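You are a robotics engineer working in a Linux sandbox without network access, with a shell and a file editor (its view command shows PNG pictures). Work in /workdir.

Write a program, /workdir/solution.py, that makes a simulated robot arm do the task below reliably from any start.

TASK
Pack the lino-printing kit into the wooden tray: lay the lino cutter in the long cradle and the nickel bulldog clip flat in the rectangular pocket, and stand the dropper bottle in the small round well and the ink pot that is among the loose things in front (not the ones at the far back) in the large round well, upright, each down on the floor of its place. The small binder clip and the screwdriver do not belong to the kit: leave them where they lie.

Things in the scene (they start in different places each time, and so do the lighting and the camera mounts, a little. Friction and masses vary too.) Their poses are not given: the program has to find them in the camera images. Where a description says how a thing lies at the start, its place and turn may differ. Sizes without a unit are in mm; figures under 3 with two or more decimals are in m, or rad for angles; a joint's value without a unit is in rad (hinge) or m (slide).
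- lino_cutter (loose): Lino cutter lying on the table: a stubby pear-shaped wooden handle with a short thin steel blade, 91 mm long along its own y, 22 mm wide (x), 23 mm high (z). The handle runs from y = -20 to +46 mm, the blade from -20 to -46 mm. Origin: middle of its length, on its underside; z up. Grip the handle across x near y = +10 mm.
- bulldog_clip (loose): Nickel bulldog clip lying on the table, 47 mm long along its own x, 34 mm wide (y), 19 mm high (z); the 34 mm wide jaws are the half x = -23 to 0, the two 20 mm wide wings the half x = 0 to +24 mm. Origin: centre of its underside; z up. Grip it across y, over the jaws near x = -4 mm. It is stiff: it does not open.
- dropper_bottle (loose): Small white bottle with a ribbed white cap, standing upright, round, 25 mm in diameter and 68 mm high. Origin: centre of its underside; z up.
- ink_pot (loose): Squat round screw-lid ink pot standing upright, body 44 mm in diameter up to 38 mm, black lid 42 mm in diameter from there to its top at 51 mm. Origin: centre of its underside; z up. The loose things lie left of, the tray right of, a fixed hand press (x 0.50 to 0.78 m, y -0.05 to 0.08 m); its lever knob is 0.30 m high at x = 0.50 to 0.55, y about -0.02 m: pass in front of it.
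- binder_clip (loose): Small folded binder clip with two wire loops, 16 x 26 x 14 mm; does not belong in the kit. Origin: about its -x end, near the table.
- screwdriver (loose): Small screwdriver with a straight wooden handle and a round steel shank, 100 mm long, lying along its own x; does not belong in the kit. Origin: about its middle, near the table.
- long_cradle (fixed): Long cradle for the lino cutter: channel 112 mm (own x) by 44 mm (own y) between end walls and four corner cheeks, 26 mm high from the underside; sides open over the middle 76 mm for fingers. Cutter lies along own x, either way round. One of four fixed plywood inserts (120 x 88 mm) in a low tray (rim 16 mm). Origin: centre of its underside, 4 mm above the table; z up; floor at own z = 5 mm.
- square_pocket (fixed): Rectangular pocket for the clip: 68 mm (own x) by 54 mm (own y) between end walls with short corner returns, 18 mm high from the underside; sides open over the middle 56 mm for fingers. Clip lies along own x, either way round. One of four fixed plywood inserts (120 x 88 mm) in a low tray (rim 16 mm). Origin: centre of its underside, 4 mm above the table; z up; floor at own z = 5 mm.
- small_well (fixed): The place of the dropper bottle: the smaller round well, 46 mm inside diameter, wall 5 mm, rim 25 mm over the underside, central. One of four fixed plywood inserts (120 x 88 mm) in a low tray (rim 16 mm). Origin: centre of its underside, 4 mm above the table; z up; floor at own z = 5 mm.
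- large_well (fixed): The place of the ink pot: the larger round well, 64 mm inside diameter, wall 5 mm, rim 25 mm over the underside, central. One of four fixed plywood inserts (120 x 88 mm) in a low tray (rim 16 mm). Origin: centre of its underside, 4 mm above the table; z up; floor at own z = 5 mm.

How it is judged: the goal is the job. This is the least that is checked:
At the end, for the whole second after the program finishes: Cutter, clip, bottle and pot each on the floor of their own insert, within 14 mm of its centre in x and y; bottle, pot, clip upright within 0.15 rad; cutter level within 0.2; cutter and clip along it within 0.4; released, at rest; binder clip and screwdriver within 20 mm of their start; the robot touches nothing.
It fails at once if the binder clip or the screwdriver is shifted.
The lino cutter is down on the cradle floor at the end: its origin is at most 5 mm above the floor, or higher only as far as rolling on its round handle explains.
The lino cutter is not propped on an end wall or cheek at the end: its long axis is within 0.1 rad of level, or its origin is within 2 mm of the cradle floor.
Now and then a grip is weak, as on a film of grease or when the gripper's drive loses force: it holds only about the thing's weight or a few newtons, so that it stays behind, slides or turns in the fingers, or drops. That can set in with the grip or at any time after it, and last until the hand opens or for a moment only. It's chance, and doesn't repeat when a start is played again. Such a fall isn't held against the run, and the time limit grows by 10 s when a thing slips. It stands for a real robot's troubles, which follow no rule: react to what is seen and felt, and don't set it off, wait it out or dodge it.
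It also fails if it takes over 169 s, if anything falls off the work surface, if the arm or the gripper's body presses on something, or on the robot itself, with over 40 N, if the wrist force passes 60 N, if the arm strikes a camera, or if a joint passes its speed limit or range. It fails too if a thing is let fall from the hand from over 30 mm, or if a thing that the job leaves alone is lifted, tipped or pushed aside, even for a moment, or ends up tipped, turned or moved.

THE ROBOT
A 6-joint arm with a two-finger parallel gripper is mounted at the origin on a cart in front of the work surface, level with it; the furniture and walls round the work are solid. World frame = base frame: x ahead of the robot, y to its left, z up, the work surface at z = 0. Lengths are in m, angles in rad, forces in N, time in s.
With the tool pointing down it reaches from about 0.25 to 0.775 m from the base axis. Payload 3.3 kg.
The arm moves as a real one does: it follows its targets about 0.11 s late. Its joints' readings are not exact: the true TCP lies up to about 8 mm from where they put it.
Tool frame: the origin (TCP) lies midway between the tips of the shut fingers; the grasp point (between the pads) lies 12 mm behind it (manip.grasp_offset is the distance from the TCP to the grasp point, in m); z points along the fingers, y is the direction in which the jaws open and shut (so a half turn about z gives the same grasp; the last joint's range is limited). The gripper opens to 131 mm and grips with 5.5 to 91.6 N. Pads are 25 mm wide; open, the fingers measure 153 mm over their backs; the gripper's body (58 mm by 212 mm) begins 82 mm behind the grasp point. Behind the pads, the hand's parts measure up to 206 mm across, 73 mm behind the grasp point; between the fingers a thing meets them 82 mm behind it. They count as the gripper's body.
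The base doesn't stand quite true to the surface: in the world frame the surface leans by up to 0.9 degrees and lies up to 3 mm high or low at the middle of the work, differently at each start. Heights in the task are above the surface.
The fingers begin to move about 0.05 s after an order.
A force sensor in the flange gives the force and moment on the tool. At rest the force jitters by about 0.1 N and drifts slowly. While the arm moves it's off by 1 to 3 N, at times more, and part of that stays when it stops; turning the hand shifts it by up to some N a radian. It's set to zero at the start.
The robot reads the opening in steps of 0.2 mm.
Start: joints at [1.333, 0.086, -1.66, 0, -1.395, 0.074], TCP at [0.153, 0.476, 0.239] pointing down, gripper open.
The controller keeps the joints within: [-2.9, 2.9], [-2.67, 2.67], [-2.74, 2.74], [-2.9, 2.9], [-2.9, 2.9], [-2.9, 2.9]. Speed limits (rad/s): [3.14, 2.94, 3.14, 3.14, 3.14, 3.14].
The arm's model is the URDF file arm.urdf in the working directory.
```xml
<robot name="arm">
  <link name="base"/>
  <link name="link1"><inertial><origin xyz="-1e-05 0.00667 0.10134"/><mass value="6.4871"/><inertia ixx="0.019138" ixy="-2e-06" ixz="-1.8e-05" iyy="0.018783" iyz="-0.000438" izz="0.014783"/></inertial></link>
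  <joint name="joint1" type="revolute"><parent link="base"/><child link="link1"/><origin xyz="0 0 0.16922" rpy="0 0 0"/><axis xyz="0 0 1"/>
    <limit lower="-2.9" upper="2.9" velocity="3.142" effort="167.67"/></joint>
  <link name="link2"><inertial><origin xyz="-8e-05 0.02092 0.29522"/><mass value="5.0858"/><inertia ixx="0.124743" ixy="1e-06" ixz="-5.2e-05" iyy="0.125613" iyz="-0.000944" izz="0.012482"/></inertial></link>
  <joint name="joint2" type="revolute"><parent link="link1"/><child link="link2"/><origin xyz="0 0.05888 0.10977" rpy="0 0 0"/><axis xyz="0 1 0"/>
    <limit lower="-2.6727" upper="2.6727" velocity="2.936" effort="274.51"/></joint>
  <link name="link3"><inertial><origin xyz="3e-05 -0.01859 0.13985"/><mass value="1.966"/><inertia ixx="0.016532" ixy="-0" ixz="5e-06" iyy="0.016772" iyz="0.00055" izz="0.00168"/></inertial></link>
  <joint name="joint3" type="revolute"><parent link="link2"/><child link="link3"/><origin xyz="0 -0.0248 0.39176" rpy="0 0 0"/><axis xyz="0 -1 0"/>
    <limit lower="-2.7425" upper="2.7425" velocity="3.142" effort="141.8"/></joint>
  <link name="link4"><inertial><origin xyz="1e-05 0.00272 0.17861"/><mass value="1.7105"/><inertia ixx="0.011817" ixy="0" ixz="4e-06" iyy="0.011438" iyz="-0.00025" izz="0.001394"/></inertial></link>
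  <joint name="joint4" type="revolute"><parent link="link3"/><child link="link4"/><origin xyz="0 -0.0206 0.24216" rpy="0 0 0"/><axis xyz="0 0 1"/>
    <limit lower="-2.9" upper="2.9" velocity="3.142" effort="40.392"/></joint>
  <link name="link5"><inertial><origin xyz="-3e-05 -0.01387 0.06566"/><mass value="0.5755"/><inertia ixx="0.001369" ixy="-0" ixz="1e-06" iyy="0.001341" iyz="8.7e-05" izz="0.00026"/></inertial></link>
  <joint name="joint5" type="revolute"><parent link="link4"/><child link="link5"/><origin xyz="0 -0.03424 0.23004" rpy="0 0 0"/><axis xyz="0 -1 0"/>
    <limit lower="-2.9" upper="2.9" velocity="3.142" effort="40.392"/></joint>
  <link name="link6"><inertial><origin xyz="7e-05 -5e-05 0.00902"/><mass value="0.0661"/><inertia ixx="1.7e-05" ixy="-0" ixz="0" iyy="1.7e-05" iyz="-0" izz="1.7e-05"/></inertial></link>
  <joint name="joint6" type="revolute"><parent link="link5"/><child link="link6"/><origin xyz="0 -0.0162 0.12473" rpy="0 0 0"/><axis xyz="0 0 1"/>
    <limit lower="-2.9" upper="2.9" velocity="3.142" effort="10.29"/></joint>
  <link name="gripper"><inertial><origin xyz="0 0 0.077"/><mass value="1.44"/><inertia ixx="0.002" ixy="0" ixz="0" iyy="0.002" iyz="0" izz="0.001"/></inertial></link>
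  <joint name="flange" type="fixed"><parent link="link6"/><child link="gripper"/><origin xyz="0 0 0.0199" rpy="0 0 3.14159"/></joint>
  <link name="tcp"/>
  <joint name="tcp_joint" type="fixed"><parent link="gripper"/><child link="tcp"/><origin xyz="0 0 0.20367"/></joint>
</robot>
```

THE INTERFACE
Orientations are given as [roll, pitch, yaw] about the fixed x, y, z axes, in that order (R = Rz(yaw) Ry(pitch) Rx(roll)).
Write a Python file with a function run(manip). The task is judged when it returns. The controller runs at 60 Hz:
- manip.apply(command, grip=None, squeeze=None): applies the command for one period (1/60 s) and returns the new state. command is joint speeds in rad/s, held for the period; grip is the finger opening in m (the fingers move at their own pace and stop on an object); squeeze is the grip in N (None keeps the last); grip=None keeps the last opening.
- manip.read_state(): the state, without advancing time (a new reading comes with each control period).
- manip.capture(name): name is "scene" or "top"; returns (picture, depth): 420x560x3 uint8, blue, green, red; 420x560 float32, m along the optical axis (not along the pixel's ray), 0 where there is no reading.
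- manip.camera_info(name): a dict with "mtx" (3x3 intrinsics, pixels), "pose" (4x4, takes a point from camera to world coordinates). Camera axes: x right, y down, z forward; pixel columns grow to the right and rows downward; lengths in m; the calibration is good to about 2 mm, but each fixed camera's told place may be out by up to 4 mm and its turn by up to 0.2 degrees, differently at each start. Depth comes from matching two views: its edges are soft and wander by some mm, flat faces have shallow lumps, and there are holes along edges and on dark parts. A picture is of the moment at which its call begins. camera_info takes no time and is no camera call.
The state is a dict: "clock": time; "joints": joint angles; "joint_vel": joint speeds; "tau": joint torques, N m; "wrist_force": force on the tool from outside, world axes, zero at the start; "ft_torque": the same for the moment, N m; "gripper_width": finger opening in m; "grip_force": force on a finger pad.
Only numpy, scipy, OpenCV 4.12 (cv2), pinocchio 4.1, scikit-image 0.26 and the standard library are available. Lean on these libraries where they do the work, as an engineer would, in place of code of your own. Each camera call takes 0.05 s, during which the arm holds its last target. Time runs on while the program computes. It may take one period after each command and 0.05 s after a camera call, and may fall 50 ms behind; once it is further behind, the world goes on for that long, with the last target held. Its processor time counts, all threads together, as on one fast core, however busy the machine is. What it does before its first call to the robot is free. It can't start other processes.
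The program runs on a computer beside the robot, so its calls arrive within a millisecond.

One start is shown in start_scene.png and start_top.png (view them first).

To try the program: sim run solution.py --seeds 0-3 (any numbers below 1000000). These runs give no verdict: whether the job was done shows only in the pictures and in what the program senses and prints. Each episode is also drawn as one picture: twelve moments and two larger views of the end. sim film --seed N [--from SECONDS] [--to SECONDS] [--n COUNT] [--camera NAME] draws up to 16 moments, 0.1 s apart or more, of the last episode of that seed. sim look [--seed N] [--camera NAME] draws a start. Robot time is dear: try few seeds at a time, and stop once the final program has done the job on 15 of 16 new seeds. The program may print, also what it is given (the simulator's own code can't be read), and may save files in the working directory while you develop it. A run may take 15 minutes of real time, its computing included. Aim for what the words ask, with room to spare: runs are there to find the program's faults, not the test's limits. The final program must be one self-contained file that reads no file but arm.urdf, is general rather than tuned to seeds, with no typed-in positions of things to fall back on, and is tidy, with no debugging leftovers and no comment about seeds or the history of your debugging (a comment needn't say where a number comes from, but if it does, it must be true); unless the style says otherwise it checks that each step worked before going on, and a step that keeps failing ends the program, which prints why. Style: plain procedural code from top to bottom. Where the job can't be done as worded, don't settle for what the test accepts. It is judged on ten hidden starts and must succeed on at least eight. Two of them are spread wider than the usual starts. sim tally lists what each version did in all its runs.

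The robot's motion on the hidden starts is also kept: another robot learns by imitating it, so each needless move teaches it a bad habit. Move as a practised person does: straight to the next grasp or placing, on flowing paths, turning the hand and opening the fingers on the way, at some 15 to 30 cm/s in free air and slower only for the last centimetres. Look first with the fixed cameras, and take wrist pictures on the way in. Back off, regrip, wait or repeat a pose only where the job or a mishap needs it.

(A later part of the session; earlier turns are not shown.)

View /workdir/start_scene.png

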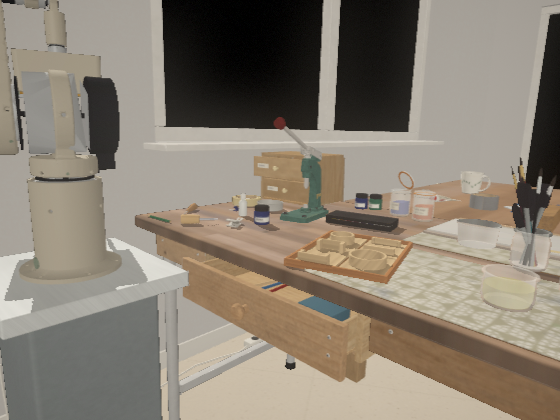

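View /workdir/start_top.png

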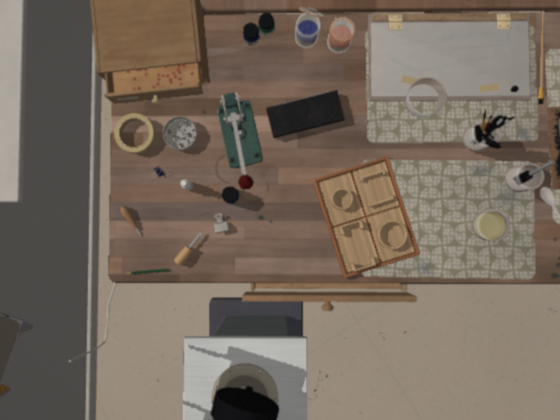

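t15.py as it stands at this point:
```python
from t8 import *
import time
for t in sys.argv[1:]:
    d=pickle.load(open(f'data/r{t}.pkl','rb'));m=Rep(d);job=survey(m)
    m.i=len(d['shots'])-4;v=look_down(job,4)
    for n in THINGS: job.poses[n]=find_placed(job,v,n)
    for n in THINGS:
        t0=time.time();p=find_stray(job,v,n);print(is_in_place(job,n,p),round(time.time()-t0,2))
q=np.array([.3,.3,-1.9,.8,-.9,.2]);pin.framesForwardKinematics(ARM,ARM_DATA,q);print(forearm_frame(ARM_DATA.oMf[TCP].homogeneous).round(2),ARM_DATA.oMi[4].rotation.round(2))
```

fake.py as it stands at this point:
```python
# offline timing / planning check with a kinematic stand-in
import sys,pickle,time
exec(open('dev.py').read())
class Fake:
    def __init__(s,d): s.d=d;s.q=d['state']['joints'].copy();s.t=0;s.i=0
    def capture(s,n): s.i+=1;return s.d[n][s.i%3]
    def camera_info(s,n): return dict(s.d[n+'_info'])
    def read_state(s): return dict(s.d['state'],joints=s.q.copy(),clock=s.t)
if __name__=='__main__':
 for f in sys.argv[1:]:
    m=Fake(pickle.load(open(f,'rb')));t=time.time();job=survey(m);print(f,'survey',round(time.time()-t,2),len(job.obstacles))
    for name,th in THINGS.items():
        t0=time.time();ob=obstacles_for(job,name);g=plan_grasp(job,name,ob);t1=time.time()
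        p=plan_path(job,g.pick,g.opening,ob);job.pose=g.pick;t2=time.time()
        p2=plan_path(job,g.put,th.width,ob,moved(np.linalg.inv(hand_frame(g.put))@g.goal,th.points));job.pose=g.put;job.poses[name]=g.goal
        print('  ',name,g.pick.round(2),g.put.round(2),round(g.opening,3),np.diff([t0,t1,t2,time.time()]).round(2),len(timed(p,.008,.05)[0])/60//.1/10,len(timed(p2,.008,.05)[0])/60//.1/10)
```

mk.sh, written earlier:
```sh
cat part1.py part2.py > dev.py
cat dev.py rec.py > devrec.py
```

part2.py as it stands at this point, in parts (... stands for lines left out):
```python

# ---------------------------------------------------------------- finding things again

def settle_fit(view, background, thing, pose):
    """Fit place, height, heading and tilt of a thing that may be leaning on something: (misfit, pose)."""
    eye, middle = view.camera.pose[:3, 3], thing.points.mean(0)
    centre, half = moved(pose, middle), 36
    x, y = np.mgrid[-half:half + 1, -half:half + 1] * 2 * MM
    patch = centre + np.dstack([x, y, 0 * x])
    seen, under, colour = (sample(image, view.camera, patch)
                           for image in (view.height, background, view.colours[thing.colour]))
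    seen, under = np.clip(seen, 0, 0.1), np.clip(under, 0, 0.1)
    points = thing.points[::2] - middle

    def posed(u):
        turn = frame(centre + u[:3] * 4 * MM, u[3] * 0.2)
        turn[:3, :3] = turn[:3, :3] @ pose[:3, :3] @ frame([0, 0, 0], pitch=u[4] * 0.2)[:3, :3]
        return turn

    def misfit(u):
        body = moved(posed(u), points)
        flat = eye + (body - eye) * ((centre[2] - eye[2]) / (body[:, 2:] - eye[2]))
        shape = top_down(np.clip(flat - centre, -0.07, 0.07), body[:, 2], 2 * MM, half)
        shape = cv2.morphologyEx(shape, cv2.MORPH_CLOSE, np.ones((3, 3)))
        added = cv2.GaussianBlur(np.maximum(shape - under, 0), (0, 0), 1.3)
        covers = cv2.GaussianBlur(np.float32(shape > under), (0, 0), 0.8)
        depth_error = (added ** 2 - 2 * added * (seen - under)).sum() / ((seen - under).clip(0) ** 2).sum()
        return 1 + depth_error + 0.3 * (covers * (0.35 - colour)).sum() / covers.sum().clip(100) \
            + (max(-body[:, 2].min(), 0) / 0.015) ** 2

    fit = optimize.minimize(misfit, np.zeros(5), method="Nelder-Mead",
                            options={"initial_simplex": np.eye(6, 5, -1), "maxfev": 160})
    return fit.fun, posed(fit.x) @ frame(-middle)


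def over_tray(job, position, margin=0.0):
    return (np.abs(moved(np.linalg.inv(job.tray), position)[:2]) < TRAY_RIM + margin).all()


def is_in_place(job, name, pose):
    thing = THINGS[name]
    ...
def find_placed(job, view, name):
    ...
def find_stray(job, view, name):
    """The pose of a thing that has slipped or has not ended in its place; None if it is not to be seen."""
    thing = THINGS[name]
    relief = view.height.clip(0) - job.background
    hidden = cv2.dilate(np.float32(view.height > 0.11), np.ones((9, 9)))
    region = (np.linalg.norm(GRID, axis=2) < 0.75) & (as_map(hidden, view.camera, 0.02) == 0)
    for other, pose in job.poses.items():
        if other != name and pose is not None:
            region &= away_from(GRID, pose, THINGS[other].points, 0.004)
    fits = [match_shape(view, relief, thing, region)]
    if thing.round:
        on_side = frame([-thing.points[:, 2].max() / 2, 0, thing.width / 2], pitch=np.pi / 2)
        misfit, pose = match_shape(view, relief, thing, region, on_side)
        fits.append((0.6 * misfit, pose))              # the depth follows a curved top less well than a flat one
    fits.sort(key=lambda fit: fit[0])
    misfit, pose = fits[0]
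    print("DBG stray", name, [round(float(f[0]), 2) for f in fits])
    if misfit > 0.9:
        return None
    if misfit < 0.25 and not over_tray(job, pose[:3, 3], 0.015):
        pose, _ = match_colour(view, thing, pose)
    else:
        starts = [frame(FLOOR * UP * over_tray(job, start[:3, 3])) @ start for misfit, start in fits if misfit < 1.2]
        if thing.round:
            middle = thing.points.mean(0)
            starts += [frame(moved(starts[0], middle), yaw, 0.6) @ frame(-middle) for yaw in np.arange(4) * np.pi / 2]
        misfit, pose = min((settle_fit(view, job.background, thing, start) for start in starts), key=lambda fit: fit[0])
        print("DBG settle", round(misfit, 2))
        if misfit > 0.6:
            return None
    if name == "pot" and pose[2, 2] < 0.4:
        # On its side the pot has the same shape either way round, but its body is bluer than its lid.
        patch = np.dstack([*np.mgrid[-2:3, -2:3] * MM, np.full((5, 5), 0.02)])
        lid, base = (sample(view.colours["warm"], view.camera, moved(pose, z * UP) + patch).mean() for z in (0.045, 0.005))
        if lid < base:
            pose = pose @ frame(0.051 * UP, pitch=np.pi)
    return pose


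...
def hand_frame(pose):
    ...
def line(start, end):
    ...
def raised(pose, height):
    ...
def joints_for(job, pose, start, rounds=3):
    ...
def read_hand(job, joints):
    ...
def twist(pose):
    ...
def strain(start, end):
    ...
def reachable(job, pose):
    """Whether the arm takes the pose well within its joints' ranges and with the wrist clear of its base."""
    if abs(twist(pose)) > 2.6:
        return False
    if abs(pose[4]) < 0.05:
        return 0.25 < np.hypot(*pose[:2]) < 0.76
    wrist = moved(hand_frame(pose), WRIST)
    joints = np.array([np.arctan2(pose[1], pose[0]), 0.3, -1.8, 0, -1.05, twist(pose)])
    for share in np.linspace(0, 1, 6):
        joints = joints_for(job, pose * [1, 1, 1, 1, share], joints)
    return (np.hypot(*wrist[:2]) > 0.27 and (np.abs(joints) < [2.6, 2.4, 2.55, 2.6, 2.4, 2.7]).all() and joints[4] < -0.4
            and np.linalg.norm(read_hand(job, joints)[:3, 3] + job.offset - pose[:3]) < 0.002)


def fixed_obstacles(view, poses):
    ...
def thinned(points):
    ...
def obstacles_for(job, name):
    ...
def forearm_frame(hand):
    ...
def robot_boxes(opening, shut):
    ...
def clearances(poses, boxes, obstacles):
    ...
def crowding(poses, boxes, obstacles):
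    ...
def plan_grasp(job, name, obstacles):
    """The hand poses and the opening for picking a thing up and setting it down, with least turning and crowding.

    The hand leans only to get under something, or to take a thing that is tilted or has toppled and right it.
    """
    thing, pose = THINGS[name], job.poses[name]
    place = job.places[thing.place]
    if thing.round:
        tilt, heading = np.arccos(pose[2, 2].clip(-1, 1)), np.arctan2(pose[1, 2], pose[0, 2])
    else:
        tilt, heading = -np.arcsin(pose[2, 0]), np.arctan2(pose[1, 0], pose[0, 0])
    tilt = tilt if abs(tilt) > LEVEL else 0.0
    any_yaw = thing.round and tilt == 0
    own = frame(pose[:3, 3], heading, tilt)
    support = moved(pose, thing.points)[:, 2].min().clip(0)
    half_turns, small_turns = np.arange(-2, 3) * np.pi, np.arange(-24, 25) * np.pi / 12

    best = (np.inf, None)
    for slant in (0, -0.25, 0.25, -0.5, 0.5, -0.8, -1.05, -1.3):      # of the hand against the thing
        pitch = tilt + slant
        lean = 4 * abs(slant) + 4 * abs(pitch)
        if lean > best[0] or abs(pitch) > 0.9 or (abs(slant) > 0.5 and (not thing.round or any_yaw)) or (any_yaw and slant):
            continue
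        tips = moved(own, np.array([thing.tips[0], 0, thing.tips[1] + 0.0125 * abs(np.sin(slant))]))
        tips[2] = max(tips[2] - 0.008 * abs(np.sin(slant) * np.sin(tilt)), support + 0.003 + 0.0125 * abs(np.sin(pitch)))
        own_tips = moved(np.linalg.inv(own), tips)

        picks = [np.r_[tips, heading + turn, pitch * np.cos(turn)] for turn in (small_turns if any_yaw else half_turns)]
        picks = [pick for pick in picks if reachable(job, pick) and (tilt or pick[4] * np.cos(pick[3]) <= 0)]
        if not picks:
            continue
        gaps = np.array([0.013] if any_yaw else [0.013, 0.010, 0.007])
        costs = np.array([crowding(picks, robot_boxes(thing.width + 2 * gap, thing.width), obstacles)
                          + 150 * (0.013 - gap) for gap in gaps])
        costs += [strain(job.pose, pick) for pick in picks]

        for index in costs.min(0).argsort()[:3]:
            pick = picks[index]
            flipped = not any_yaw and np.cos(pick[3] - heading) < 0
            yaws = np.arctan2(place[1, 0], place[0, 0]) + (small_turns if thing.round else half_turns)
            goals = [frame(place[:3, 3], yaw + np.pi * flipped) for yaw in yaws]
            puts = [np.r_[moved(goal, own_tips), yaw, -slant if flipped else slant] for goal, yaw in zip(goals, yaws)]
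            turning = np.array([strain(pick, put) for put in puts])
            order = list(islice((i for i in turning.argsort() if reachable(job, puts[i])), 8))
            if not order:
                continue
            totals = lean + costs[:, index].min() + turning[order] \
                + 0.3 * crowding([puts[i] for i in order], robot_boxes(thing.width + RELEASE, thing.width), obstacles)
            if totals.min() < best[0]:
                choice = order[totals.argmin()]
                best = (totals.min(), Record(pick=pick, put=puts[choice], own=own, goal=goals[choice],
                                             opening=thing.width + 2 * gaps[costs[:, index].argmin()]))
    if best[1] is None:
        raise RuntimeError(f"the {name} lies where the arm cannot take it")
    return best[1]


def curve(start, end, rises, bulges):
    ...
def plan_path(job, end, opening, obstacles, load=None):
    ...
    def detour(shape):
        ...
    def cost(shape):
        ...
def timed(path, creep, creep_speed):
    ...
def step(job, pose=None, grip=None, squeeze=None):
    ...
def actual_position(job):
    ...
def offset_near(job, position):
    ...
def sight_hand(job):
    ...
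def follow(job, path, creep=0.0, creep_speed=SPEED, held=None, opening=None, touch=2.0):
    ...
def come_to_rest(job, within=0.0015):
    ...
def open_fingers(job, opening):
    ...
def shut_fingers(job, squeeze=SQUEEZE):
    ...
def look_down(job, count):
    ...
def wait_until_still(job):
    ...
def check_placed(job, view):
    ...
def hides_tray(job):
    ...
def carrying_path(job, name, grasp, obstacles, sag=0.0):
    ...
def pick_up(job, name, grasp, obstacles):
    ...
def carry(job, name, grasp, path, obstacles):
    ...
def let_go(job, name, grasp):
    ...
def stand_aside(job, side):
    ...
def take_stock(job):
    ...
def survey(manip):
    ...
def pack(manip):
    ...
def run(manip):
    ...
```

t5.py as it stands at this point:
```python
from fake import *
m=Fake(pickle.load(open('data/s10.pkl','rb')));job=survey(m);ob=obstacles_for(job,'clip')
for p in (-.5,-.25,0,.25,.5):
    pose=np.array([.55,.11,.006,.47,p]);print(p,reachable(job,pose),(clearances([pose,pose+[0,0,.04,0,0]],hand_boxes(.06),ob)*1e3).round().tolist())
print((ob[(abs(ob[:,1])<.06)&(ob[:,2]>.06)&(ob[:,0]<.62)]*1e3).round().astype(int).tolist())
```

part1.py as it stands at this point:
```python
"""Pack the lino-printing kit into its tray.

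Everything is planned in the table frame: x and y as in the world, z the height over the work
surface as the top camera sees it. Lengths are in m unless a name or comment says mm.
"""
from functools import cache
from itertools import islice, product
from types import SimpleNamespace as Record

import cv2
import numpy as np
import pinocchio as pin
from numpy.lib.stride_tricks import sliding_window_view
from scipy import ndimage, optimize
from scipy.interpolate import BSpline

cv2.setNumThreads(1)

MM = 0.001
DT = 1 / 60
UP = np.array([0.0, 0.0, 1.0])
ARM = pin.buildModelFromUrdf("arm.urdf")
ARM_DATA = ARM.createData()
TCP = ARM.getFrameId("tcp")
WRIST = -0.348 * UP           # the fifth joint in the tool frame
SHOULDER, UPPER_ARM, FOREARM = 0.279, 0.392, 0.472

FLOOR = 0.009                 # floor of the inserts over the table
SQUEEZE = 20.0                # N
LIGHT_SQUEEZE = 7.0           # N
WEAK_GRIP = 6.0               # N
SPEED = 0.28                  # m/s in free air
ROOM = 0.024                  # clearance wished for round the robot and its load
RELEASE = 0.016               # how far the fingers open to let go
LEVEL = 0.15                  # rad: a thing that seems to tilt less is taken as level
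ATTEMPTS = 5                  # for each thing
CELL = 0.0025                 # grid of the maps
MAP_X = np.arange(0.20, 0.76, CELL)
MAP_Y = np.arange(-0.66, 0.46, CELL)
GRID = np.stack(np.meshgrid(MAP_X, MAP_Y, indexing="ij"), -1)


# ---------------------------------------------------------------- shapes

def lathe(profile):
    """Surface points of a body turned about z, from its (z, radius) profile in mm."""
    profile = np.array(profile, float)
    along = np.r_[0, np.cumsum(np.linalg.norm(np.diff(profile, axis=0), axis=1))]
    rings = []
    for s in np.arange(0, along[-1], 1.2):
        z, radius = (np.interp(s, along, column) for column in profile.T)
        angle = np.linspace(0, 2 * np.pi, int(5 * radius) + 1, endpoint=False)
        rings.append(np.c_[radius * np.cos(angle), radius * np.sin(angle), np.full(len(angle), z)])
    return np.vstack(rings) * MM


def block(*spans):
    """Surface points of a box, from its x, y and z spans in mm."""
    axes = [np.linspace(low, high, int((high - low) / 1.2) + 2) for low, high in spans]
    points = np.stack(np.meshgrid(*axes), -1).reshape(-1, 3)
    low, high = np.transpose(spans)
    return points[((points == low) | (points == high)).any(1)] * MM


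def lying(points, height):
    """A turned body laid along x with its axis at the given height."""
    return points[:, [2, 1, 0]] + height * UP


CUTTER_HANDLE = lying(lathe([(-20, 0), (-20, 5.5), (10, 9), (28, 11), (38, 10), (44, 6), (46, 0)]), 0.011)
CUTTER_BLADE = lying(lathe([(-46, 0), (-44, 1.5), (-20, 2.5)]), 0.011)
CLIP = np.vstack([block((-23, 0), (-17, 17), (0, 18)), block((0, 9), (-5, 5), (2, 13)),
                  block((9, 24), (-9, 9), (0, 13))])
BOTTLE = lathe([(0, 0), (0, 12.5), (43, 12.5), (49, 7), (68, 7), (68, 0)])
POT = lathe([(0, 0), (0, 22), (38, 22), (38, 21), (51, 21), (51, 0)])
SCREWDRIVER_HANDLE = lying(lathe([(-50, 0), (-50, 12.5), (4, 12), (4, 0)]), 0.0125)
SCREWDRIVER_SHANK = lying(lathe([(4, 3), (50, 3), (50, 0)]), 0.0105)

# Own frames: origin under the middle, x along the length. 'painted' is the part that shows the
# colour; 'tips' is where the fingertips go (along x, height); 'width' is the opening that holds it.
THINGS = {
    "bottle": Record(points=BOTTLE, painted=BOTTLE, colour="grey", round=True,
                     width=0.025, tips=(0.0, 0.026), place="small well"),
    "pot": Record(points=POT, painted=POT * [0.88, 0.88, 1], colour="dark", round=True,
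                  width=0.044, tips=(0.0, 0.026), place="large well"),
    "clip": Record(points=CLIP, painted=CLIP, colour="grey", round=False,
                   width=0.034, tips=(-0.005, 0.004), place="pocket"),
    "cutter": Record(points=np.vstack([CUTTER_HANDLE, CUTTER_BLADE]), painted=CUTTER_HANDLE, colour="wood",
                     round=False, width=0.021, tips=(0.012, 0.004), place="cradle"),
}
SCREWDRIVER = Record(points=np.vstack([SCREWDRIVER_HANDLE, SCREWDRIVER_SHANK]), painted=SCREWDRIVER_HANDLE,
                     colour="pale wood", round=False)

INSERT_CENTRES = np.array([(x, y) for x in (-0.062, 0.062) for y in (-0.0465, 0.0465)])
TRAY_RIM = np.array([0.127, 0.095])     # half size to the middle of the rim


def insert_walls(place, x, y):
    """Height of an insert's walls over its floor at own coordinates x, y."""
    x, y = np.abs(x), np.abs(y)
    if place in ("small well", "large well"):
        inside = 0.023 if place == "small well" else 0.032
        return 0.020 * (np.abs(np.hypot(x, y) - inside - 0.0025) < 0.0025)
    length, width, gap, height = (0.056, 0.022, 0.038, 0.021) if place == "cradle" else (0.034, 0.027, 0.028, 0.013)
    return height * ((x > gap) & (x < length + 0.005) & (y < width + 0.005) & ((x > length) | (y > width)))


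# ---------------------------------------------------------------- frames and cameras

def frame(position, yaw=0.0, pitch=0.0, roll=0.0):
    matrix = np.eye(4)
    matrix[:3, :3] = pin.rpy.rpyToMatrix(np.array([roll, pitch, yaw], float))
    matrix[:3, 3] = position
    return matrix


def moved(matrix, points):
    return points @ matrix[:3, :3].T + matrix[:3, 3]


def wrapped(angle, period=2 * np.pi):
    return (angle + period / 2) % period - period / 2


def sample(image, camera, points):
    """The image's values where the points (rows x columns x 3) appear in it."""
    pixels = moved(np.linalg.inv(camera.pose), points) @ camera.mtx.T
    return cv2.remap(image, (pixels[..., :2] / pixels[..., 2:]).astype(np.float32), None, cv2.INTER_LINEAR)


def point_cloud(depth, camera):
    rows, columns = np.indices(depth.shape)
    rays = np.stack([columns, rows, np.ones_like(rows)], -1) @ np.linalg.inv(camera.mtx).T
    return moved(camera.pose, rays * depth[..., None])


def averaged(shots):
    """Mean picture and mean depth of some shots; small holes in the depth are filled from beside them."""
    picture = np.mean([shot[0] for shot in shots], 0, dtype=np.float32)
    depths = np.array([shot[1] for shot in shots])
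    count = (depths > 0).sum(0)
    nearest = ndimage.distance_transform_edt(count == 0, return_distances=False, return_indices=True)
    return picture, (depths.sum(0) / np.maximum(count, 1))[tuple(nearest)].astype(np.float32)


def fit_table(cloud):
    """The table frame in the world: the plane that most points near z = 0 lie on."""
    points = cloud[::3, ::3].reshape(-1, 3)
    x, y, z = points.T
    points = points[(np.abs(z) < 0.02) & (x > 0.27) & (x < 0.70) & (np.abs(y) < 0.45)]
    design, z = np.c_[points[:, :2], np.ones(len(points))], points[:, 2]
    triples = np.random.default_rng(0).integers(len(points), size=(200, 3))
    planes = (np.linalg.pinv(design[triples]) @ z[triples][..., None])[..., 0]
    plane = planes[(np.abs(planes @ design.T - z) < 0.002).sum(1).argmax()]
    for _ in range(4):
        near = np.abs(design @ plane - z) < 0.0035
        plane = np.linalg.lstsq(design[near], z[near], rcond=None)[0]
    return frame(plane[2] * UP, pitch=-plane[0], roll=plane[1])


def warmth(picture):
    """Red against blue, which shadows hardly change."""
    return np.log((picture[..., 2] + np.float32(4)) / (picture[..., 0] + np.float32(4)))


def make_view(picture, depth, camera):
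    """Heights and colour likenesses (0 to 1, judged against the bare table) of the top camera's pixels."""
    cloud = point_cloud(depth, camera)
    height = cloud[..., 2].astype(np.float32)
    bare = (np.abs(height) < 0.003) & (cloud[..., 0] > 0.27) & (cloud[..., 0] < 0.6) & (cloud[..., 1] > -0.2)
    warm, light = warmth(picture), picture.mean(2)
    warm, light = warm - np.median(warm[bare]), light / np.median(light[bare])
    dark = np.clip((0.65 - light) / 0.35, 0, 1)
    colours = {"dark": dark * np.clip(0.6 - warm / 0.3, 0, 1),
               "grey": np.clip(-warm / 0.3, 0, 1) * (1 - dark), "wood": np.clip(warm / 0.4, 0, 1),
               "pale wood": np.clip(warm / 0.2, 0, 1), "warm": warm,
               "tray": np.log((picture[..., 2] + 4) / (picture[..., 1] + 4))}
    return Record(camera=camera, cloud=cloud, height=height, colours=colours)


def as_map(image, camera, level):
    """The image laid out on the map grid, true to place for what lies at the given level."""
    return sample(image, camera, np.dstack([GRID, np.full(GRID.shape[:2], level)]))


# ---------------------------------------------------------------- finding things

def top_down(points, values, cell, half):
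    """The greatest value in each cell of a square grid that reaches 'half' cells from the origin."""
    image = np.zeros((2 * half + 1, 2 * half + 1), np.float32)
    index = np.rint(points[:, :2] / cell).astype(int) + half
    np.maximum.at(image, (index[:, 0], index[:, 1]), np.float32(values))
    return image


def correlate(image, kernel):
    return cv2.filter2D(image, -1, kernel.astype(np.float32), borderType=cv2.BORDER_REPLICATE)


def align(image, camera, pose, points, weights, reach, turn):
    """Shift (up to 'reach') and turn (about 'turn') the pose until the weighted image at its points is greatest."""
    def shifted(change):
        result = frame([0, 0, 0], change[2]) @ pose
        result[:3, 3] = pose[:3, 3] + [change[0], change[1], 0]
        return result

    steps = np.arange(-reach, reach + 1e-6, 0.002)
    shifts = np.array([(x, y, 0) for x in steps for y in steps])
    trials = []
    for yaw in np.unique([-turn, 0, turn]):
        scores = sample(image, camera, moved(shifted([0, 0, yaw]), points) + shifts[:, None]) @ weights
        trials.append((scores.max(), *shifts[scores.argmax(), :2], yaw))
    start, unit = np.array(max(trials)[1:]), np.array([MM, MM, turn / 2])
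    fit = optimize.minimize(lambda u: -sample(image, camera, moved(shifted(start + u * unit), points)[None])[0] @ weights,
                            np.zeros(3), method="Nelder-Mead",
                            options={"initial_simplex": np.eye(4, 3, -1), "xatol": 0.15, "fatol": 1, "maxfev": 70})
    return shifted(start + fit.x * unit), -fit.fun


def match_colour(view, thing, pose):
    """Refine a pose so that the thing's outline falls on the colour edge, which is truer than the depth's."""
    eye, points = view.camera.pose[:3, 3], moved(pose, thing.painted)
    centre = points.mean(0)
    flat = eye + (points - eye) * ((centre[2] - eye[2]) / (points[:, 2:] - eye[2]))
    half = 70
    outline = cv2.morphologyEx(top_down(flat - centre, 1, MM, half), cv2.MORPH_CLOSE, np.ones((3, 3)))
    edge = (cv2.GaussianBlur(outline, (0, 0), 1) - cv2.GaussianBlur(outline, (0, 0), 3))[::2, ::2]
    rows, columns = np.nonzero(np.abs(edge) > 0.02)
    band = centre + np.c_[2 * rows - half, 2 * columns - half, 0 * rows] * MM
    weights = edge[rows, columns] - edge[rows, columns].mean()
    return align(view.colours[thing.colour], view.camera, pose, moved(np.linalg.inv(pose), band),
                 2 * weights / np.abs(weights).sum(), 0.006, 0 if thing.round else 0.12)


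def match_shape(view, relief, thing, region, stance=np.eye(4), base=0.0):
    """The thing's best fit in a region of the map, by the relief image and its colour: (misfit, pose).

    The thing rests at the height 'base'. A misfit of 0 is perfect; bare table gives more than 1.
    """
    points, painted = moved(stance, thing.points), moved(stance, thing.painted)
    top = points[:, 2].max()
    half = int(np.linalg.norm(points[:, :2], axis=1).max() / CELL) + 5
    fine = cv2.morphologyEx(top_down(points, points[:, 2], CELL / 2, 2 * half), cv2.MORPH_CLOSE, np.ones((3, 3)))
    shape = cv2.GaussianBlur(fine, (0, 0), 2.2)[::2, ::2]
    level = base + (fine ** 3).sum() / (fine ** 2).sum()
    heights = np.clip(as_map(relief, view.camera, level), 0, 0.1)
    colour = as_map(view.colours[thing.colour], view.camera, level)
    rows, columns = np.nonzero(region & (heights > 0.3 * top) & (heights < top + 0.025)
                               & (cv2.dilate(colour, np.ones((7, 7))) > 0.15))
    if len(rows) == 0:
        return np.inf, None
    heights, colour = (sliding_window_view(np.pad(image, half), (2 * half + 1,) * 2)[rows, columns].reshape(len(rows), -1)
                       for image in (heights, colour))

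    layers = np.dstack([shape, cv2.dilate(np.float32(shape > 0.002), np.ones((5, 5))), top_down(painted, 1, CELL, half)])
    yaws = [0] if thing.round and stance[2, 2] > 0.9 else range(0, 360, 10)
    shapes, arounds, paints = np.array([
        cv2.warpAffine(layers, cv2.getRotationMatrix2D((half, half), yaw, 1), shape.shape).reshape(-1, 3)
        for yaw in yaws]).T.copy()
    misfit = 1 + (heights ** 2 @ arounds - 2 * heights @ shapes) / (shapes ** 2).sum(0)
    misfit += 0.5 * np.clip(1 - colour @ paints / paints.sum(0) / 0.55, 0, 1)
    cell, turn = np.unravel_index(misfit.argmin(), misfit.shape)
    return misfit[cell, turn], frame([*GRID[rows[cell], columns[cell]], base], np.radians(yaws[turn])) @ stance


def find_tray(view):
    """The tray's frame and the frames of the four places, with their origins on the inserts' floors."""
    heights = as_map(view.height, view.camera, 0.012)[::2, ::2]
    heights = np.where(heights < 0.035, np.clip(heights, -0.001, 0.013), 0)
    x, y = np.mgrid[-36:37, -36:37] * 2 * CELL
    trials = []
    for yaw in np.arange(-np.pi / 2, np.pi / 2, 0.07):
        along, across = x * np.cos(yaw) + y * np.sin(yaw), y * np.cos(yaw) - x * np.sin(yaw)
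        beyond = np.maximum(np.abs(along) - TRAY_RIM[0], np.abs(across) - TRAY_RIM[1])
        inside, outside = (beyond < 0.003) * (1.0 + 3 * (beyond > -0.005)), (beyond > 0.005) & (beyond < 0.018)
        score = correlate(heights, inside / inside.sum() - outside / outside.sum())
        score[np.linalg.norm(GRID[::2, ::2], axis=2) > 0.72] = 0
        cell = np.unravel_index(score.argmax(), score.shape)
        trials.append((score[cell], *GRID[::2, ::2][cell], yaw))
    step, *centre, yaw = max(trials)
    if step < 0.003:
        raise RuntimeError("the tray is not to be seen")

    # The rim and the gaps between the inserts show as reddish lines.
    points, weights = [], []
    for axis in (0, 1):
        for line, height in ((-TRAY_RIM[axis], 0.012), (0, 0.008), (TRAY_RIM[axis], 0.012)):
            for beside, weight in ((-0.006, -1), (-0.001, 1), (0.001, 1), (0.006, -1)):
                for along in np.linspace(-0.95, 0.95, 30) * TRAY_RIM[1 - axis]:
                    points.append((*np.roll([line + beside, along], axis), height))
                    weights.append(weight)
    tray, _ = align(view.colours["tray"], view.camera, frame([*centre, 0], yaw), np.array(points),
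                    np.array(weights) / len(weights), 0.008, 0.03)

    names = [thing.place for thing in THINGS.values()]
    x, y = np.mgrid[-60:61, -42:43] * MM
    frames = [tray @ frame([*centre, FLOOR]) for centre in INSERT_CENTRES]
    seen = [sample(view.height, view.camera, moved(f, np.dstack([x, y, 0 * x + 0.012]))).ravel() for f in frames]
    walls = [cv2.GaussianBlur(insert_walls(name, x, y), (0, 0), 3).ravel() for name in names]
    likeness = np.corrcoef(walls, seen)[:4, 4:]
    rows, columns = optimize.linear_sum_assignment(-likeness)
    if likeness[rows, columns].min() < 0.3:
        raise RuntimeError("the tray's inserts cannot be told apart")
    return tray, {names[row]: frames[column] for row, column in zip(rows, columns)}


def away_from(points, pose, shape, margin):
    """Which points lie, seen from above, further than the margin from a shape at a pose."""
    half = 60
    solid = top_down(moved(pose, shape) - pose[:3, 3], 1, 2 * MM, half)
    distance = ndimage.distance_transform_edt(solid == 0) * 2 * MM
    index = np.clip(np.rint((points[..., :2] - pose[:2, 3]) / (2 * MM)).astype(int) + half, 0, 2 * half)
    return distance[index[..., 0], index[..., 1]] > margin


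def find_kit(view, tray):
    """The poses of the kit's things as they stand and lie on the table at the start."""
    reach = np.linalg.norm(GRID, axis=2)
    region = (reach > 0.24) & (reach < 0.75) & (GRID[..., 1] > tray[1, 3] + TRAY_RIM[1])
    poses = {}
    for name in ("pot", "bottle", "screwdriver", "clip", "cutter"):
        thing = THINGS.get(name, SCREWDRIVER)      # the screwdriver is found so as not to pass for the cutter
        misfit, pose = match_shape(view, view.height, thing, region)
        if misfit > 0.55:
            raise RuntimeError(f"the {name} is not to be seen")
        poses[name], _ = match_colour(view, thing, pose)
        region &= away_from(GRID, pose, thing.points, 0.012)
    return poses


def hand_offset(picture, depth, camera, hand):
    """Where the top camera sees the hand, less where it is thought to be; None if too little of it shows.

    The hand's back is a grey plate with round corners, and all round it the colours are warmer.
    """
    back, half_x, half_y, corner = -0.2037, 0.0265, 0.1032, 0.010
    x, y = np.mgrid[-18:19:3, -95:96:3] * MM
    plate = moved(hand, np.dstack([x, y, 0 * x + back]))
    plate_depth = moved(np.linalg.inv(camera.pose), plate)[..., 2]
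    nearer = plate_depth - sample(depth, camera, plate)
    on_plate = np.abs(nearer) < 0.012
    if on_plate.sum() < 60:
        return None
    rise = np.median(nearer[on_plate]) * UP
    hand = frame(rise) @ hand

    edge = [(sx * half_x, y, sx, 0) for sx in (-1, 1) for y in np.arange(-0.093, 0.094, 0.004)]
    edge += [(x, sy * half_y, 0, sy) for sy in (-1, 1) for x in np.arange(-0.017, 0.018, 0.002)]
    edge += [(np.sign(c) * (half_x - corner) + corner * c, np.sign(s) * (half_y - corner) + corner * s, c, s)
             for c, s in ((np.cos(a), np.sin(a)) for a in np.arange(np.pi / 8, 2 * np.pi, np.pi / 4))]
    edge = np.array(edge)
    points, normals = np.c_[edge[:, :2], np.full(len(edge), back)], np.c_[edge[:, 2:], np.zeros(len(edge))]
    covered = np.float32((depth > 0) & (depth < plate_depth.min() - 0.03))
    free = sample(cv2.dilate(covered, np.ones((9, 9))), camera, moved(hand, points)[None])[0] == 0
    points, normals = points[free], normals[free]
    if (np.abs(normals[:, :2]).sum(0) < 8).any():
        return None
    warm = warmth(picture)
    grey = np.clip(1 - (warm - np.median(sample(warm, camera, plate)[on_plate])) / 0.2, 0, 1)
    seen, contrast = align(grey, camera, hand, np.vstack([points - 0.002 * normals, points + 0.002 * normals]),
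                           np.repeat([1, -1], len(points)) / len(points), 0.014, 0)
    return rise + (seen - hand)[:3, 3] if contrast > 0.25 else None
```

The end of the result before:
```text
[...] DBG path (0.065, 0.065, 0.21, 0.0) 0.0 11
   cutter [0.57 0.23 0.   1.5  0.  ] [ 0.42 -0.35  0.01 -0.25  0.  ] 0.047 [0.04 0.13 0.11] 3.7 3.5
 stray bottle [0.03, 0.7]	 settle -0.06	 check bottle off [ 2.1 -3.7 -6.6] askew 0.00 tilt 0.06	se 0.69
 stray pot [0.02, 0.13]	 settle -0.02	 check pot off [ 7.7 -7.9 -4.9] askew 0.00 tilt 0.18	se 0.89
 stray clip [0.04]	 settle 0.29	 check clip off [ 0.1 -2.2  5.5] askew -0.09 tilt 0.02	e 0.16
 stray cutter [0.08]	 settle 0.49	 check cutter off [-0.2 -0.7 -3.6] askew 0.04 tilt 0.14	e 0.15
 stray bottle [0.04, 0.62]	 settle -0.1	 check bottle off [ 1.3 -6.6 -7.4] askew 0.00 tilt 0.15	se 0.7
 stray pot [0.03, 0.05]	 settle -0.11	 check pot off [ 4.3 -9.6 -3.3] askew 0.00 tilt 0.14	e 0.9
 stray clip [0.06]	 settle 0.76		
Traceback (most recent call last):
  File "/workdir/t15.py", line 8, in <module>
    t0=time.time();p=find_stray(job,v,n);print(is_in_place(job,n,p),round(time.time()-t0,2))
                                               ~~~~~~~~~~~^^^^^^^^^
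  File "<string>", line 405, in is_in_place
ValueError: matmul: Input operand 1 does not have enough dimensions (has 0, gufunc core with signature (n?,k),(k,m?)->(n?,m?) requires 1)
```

```bash
cd /workdir; python - <<'E'
s=open('part2.py').read()
def sub(a,b):
    global s
    assert a in s,a
    s=s.replace(a,b)
sub("def settle_fit(view, background, thing, pose):","def settle_fit(view, background, thing, pose):")
sub("""    relief = view.height.clip(0) - job.background
    hidden""","""    hidden""")
sub("""    for other, pose in job.poses.items():
        if other != name and pose is not None:
            region &= away_from(GRID, pose, THINGS[other].points, 0.004)
""","""    background = job.background
    for other, pose in job.poses.items():
        if other != name and pose is not None:
            background = np.where(away_from(view.cloud, pose, THINGS[other].points, 0.009), background, view.height.clip(0))
    relief = view.height.clip(0) - background
""")
sub("settle_fit(view, job.background,","settle_fit(view, background,")
sub("""        if misfit > 0.6:
            return None
""","""        if misfit > 0.7:
            return None
        if pose[2, 2] > np.cos(LEVEL):
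            x, y, z = pose[:3, 3]
            floor = FLOOR * over_tray(job, pose[:3, 3])
            level = frame([x, y, floor if z < floor + 0.009 else z], np.arctan2(pose[1, 0], pose[0, 0]))
            pose, _ = match_colour(view, thing, level)
""")
open('part2.py','w').write(s)
E
sed -i 's/^LEVEL = 0.15/LEVEL = 0.22/' part1.py; sh mk.sh; export OMP_NUM_THREADS=1; python t15.py 41889 40567 41232 40156 39590 | grep -v misfit | cut -c4- | paste - - - -
cat > t5.py <<'E'
from fake import *
m=Fake(pickle.load(open('data/s10.pkl','rb')));job=survey(m);ob=obstacles_for(job,'clip')
for p in (-.7,-.5,-.25,0,.25):
    pose=np.array([.55,.11,.006,.47,p]);print(p,reachable(job,pose),(clearances([pose,raised(pose,.025)],robot_boxes(.06,.034),ob)*24).round().tolist(),crowding([pose],robot_boxes(.06,.034),ob),strain(job.pose,pose))
E
python t5.py
```

```text
 stray bottle [0.03, 0.7]	 settle -0.07	 check bottle off [ 0.4 -2.4  0. ] askew 0.00 tilt 0.00	e 0.85
 stray pot [0.02, 0.13]	 settle -0.02	 check pot off [ 2.5 -2.8  0. ] askew 0.00 tilt 0.00	e 1.03
 stray clip [0.04]	 settle 0.29	 check clip off [ 1.7 -3.7  0. ] askew -0.01 tilt 0.00	e 0.23
 stray cutter [0.08]	 settle 0.05	 check cutter off [-1.3 -0.1  0. ] askew 0.08 tilt 0.00	e 0.21
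 stray bottle [0.04, 0.62]	 settle -0.1	 check bottle off [-0.3 -3.5  0. ] askew 0.00 tilt 0.00	e 0.67
 stray pot [0.03, 0.05]	 settle -0.12	 check pot off [ 2.1 -3.3  0. ] askew 0.00 tilt 0.00	e 0.73
 stray clip [0.06]	 settle 0.3	 check clip off [-2.6 -3.5  0. ] askew 0.00 tilt 0.00	e 0.15
 stray cutter [0.1]	 settle 0.05	 check cutter off [-2.3 -1.2  0. ] askew -0.04 tilt 0.00	e 0.15
 stray bottle [0.1, 0.57]	 settle -0.07	 check bottle off [ 0.4 -2.2  0. ] askew 0.00 tilt 0.00	e 0.56
 stray pot [0.04, 0.05]	 settle -0.13	 check pot off [0.2 1.1 0. ] askew 0.00 tilt 0.00	e 0.74
 stray clip [0.04]	 settle 0.22	 check clip off [-0.6 -3.5  0. ] askew -0.02 tilt 0.00	e 0.21
 stray cutter [0.04]	 settle 0.05	 check cutter off [ 0.9 -0.6  0. ] askew 0.05 tilt 0.00	e 0.23
 stray bottle [0.11, 0.54]	 settle -0.11	 check bottle off [-2.9 -3.7  0. ] askew 0.00 tilt 0.00	e 0.81
 stray pot [0.03, 0.06]	 settle -0.13	 check pot off [  1.4 -13.2  -0.3] askew 0.00 tilt 0.32	se 1.04
 stray clip [0.05]	 settle 0.21	 check clip off [ 3.1 -4.7  0. ] askew -0.02 tilt 0.00	e 0.17
 stray cutter [0.14]	 settle 0.06	 check cutter off [-4.1 -1.5  0. ] askew -0.03 tilt 0.00	e 0.14
 stray bottle [0.04, 0.59]	 settle -0.12	 check bottle off [ 1.2 -4.7  0. ] askew 0.00 tilt 0.00	e 0.74
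 stray pot [0.02, 0.06]	 settle -0.12	 check pot off [0.1 0.9 0. ] askew 0.00 tilt 0.00	e 0.7
 stray clip [0.07]	 settle 0.19	 check clip off [-1.6 -3.8  0. ] askew 0.00 tilt 0.00	e 0.16
 stray cutter [0.12]	 settle 0.06	 check cutter off [ 1.  -0.3  0. ] askew 0.05 tilt 0.00	e 0.16
0.61  0.3   0.74  0.46]	0.61  0.77  0.19  0.12]	0.51  0.57 -0.65  0.35]	0.    0.    0.    1.  ]] [[-0.6   0.2   0.77]
0.56  0.79  0.24]	0.56  0.58 -0.59]]		
-0.7 False [[24.0, 24.0, 24.0, 24.0, 24.0, 24.0], [24.0, 24.0, 24.0, 24.0, 24.0, 24.0]] [0.00010991] 1.2574813798259832
-0.5 False [[24.0, 24.0, 24.0, 24.0, 24.0, 24.0], [24.0, 24.0, 24.0, 19.0, 24.0, 24.0]] [1.04371788] 0.7422473112926687
-0.25 True [[24.0, 24.0, 24.0, 5.0, 24.0, 24.0], [24.0, 24.0, 24.0, 0.0, 24.0, 24.0]] [20.] 0.2730013527031081
0 True [[24.0, 24.0, 24.0, 5.0, 24.0, 24.0], [24.0, 24.0, 24.0, 5.0, 24.0, 24.0]] [12.1813371] 0.10268634888016363
0.25 True [[24.0, 24.0, 24.0, 18.0, 24.0, 24.0], [24.0, 24.0, 24.0, 16.0, 24.0, 24.0]] [2.27422228] 0.10268634888016363
```

```bash
cd /workdir; python - <<'E'
s=open('part2.py').read()
def sub(a,b):
    global s
    assert a in s,a
    s=s.replace(a,b)
sub("joints[4] < -0.4","joints[4] < -0.25")
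sub("(0, -0.25, 0.25, -0.5, 0.5, -0.8,","(0, -0.25, 0.25, -0.4, 0.4, -0.55, 0.55, -0.8,")
sub("abs(slant) > 0.5 and","abs(slant) > 0.6 and")
sub("""        if pose[2, 2] > np.cos(LEVEL):
""","""        if name == "pot" and pose[2, 2] > 0.7:
            pose = pose_by_lid(view, pose)
        if pose[2, 2] > np.cos(LEVEL):
""")
sub("def over_tray",'''def pose_by_lid(view, pose):
    """The pot's pose with its tilt taken from the plane of its lid."""
    lid = moved(pose, POT_HEIGHT * UP)
    points = view.cloud[np.linalg.norm(view.cloud - lid, axis=2) < 0.015] - lid
    if len(points) < 30:
        return pose
    slope_x, slope_y, _ = np.linalg.lstsq(np.c_[points[:, :2], np.ones(len(points))], points[:, 2], rcond=None)[0]
    return frame(lid, np.arctan2(-slope_y, -slope_x), np.arctan(np.hypot(slope_x, slope_y))) @ frame(-POT_HEIGHT * UP)


def over_tray''')
sub("frame(0.051 * UP","frame(POT_HEIGHT * UP")
open('part2.py','w').write(s)
s=open('part1.py').read()
sub("SCREWDRIVER_HANDLE = ","POT_HEIGHT = 0.051\nSCREWDRIVER_HANDLE = ")
open('part1.py','w').write(s)
E
sh mk.sh; export OMP_NUM_THREADS=1; python t15.py 41889 40567 41232 40156 39590 | grep -v misfit | grep "check pot"
cat > mc.py <<'E'
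from fake import *
import builtins,fake
P=print;fake.print=lambda *a,**k:None
m=Fake(pickle.load(open('data/s10.pkl','rb')));job=survey(m);rng=np.random.default_rng(int(sys.argv[1]))
job.obstacles=job.obstacles[~((job.obstacles[:,0]<.6)&(job.obstacles[:,1]>.06)&(job.obstacles[:,2]<.04))]
for n in THINGS: job.poses[n]=job.places[THINGS[n].place]
for i in range(40):
    name=rng.choice(['clip','cutter','clip','cutter','pot']);th=THINGS[name]
    while 1:
        x,y=rng.uniform([.38,-.04],[.61,.15])
        if np.hypot(max(.5-x,0),max(y-.05,0))>.03:break
    keep=job.poses[name];job.poses[name]=frame([x,y,0],rng.uniform(-3,3));pl=job.places[th.place]
    job.pose=np.array([.5,-.35,.035,-.6,0]);ob=obstacles_for(job,name);g=plan_grasp(job,name,ob)
    p=plan_path(job,g.pick,g.opening,ob);job.pose=g.pick;p2=carrying_path(job,name,g,ob)
    c=[(clearances(q[::4],robot_boxes(.05,0),ob).min(0)[:4]*24).round() for q in (p,p2)]
    if np.min(c)<14 or g.pick[4]:P(name,g.pick.round(2),*c,'<<<' if np.min(c)<6 else '')
    job.poses[name]=keep
E
for i in 1 2 3; do python mc.py $i > mc$i.txt & done; wait; cat mc?.txt
```

```text
DBG check pot off [ 2.4 -2.6  0. ] askew 0.00 tilt 0.00
DBG check pot off [ 2.  -3.4  0. ] askew 0.00 tilt 0.00
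DBG check pot off [0.1 1.2 0. ] askew 0.00 tilt 0.00
DBG check pot off [-0.6 -3.7  0. ] askew 0.00 tilt 0.00
DBG check pot off [0. 1. 0.] askew 0.00 tilt 0.00
clip [0.6  0.14 0.   1.35 0.  ] [24. 24. 24.  0.] [24. 24. 24.  0.] <<<
cutter [0.53 0.12 0.   0.68 0.  ] [24. 24. 24. 10.] [24. 24. 24. 12.] 
clip [ 0.54  0.11  0.    1.29 -0.  ] [24. 24. 24. 11.] [24. 24. 24.  8.] 
cutter [ 0.47  0.03  0.01  1.15 -0.4 ] [24. 24. 24. 23.] [24. 24. 24. 21.] 
cutter [ 0.43  0.03  0.01  0.78 -0.25] [24. 24. 24. 24.] [24. 24. 24. 24.] 
clip [ 0.54  0.09  0.01 -0.41 -0.25] [24. 24. 24. 24.] [24. 24. 24. 24.] 
pot [0.53 0.11 0.03 1.05 0.  ] [24. 24. 24. 14.] [24. 24. 24.  7.] 
cutter [ 0.46 -0.03  0.01  1.36 -0.25] [24. 24. 24. 24.] [24. 24. 24. 24.] 
pot [0.6  0.11 0.03 1.57 0.  ] [24. 24. 24.  0.] [24. 24. 24.  0.] <<<
clip [ 0.59  0.09  0.01  0.   -0.4 ] [24. 24. 24. 11.] [24. 24. 24. 13.] 
pot [0.61 0.1  0.03 1.57 0.  ] [24. 24. 24.  0.] [24. 24. 24.  0.] <<<
clip [ 0.47  0.05  0.01  0.91 -0.4 ] [24. 24. 24. 24.] [24. 24. 24. 24.] 
cutter [ 0.51  0.09  0.    1.27 -0.  ] [24. 24. 24.  5.] [24. 24. 24.  7.] <<<
clip [ 0.57  0.09  0.01 -0.56 -0.25] [24. 24. 24. 24.] [24. 24. 24. 24.] 
clip [ 0.43 -0.    0.01  1.23 -0.25] [24. 24. 24. 24.] [24. 24. 24. 24.] 
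clip [ 0.59  0.15  0.    0.5  -0.  ] [24. 24. 24.  2.] [24. 24. 24.  0.] <<<
cutter [ 0.6   0.13  0.    1.61 -0.  ] [24. 24. 24.  0.] [24. 24. 24.  4.] <<<
cutter [0.6  0.11 0.   1.43 0.  ] [24. 24. 24.  0.] [24. 24. 24.  0.] <<<
clip [ 0.49  0.09  0.01 -0.04 -0.25] [24. 24. 24. 24.] [24. 24. 24. 24.] 
pot [0.55 0.1  0.03 1.31 0.  ] [24. 24. 24.  0.] [24. 24. 24.  0.] <<<
cutter [0.58 0.1  0.   1.1  0.  ] [24. 24. 24.  0.] [24. 24. 24.  0.] <<<
clip [ 0.47 -0.02  0.01  1.3  -0.25] [24. 24. 24. 24.] [24. 24. 24. 24.] 
cutter [ 0.6   0.08  0.    1.42 -0.  ] [24. 24. 24.  0.] [24. 24. 19.  0.] <<<
cutter [0.52 0.1  0.   1.01 0.  ] [24. 24. 24.  2.] [24. 24. 24.  5.] <<<
clip [ 0.43  0.06  0.01  0.89 -0.25] [24. 24. 24. 24.] [24. 24. 24. 24.] 
cutter [ 0.45  0.04  0.01  0.7  -0.25] [24. 24. 24. 24.] [24. 24. 24. 24.]
```

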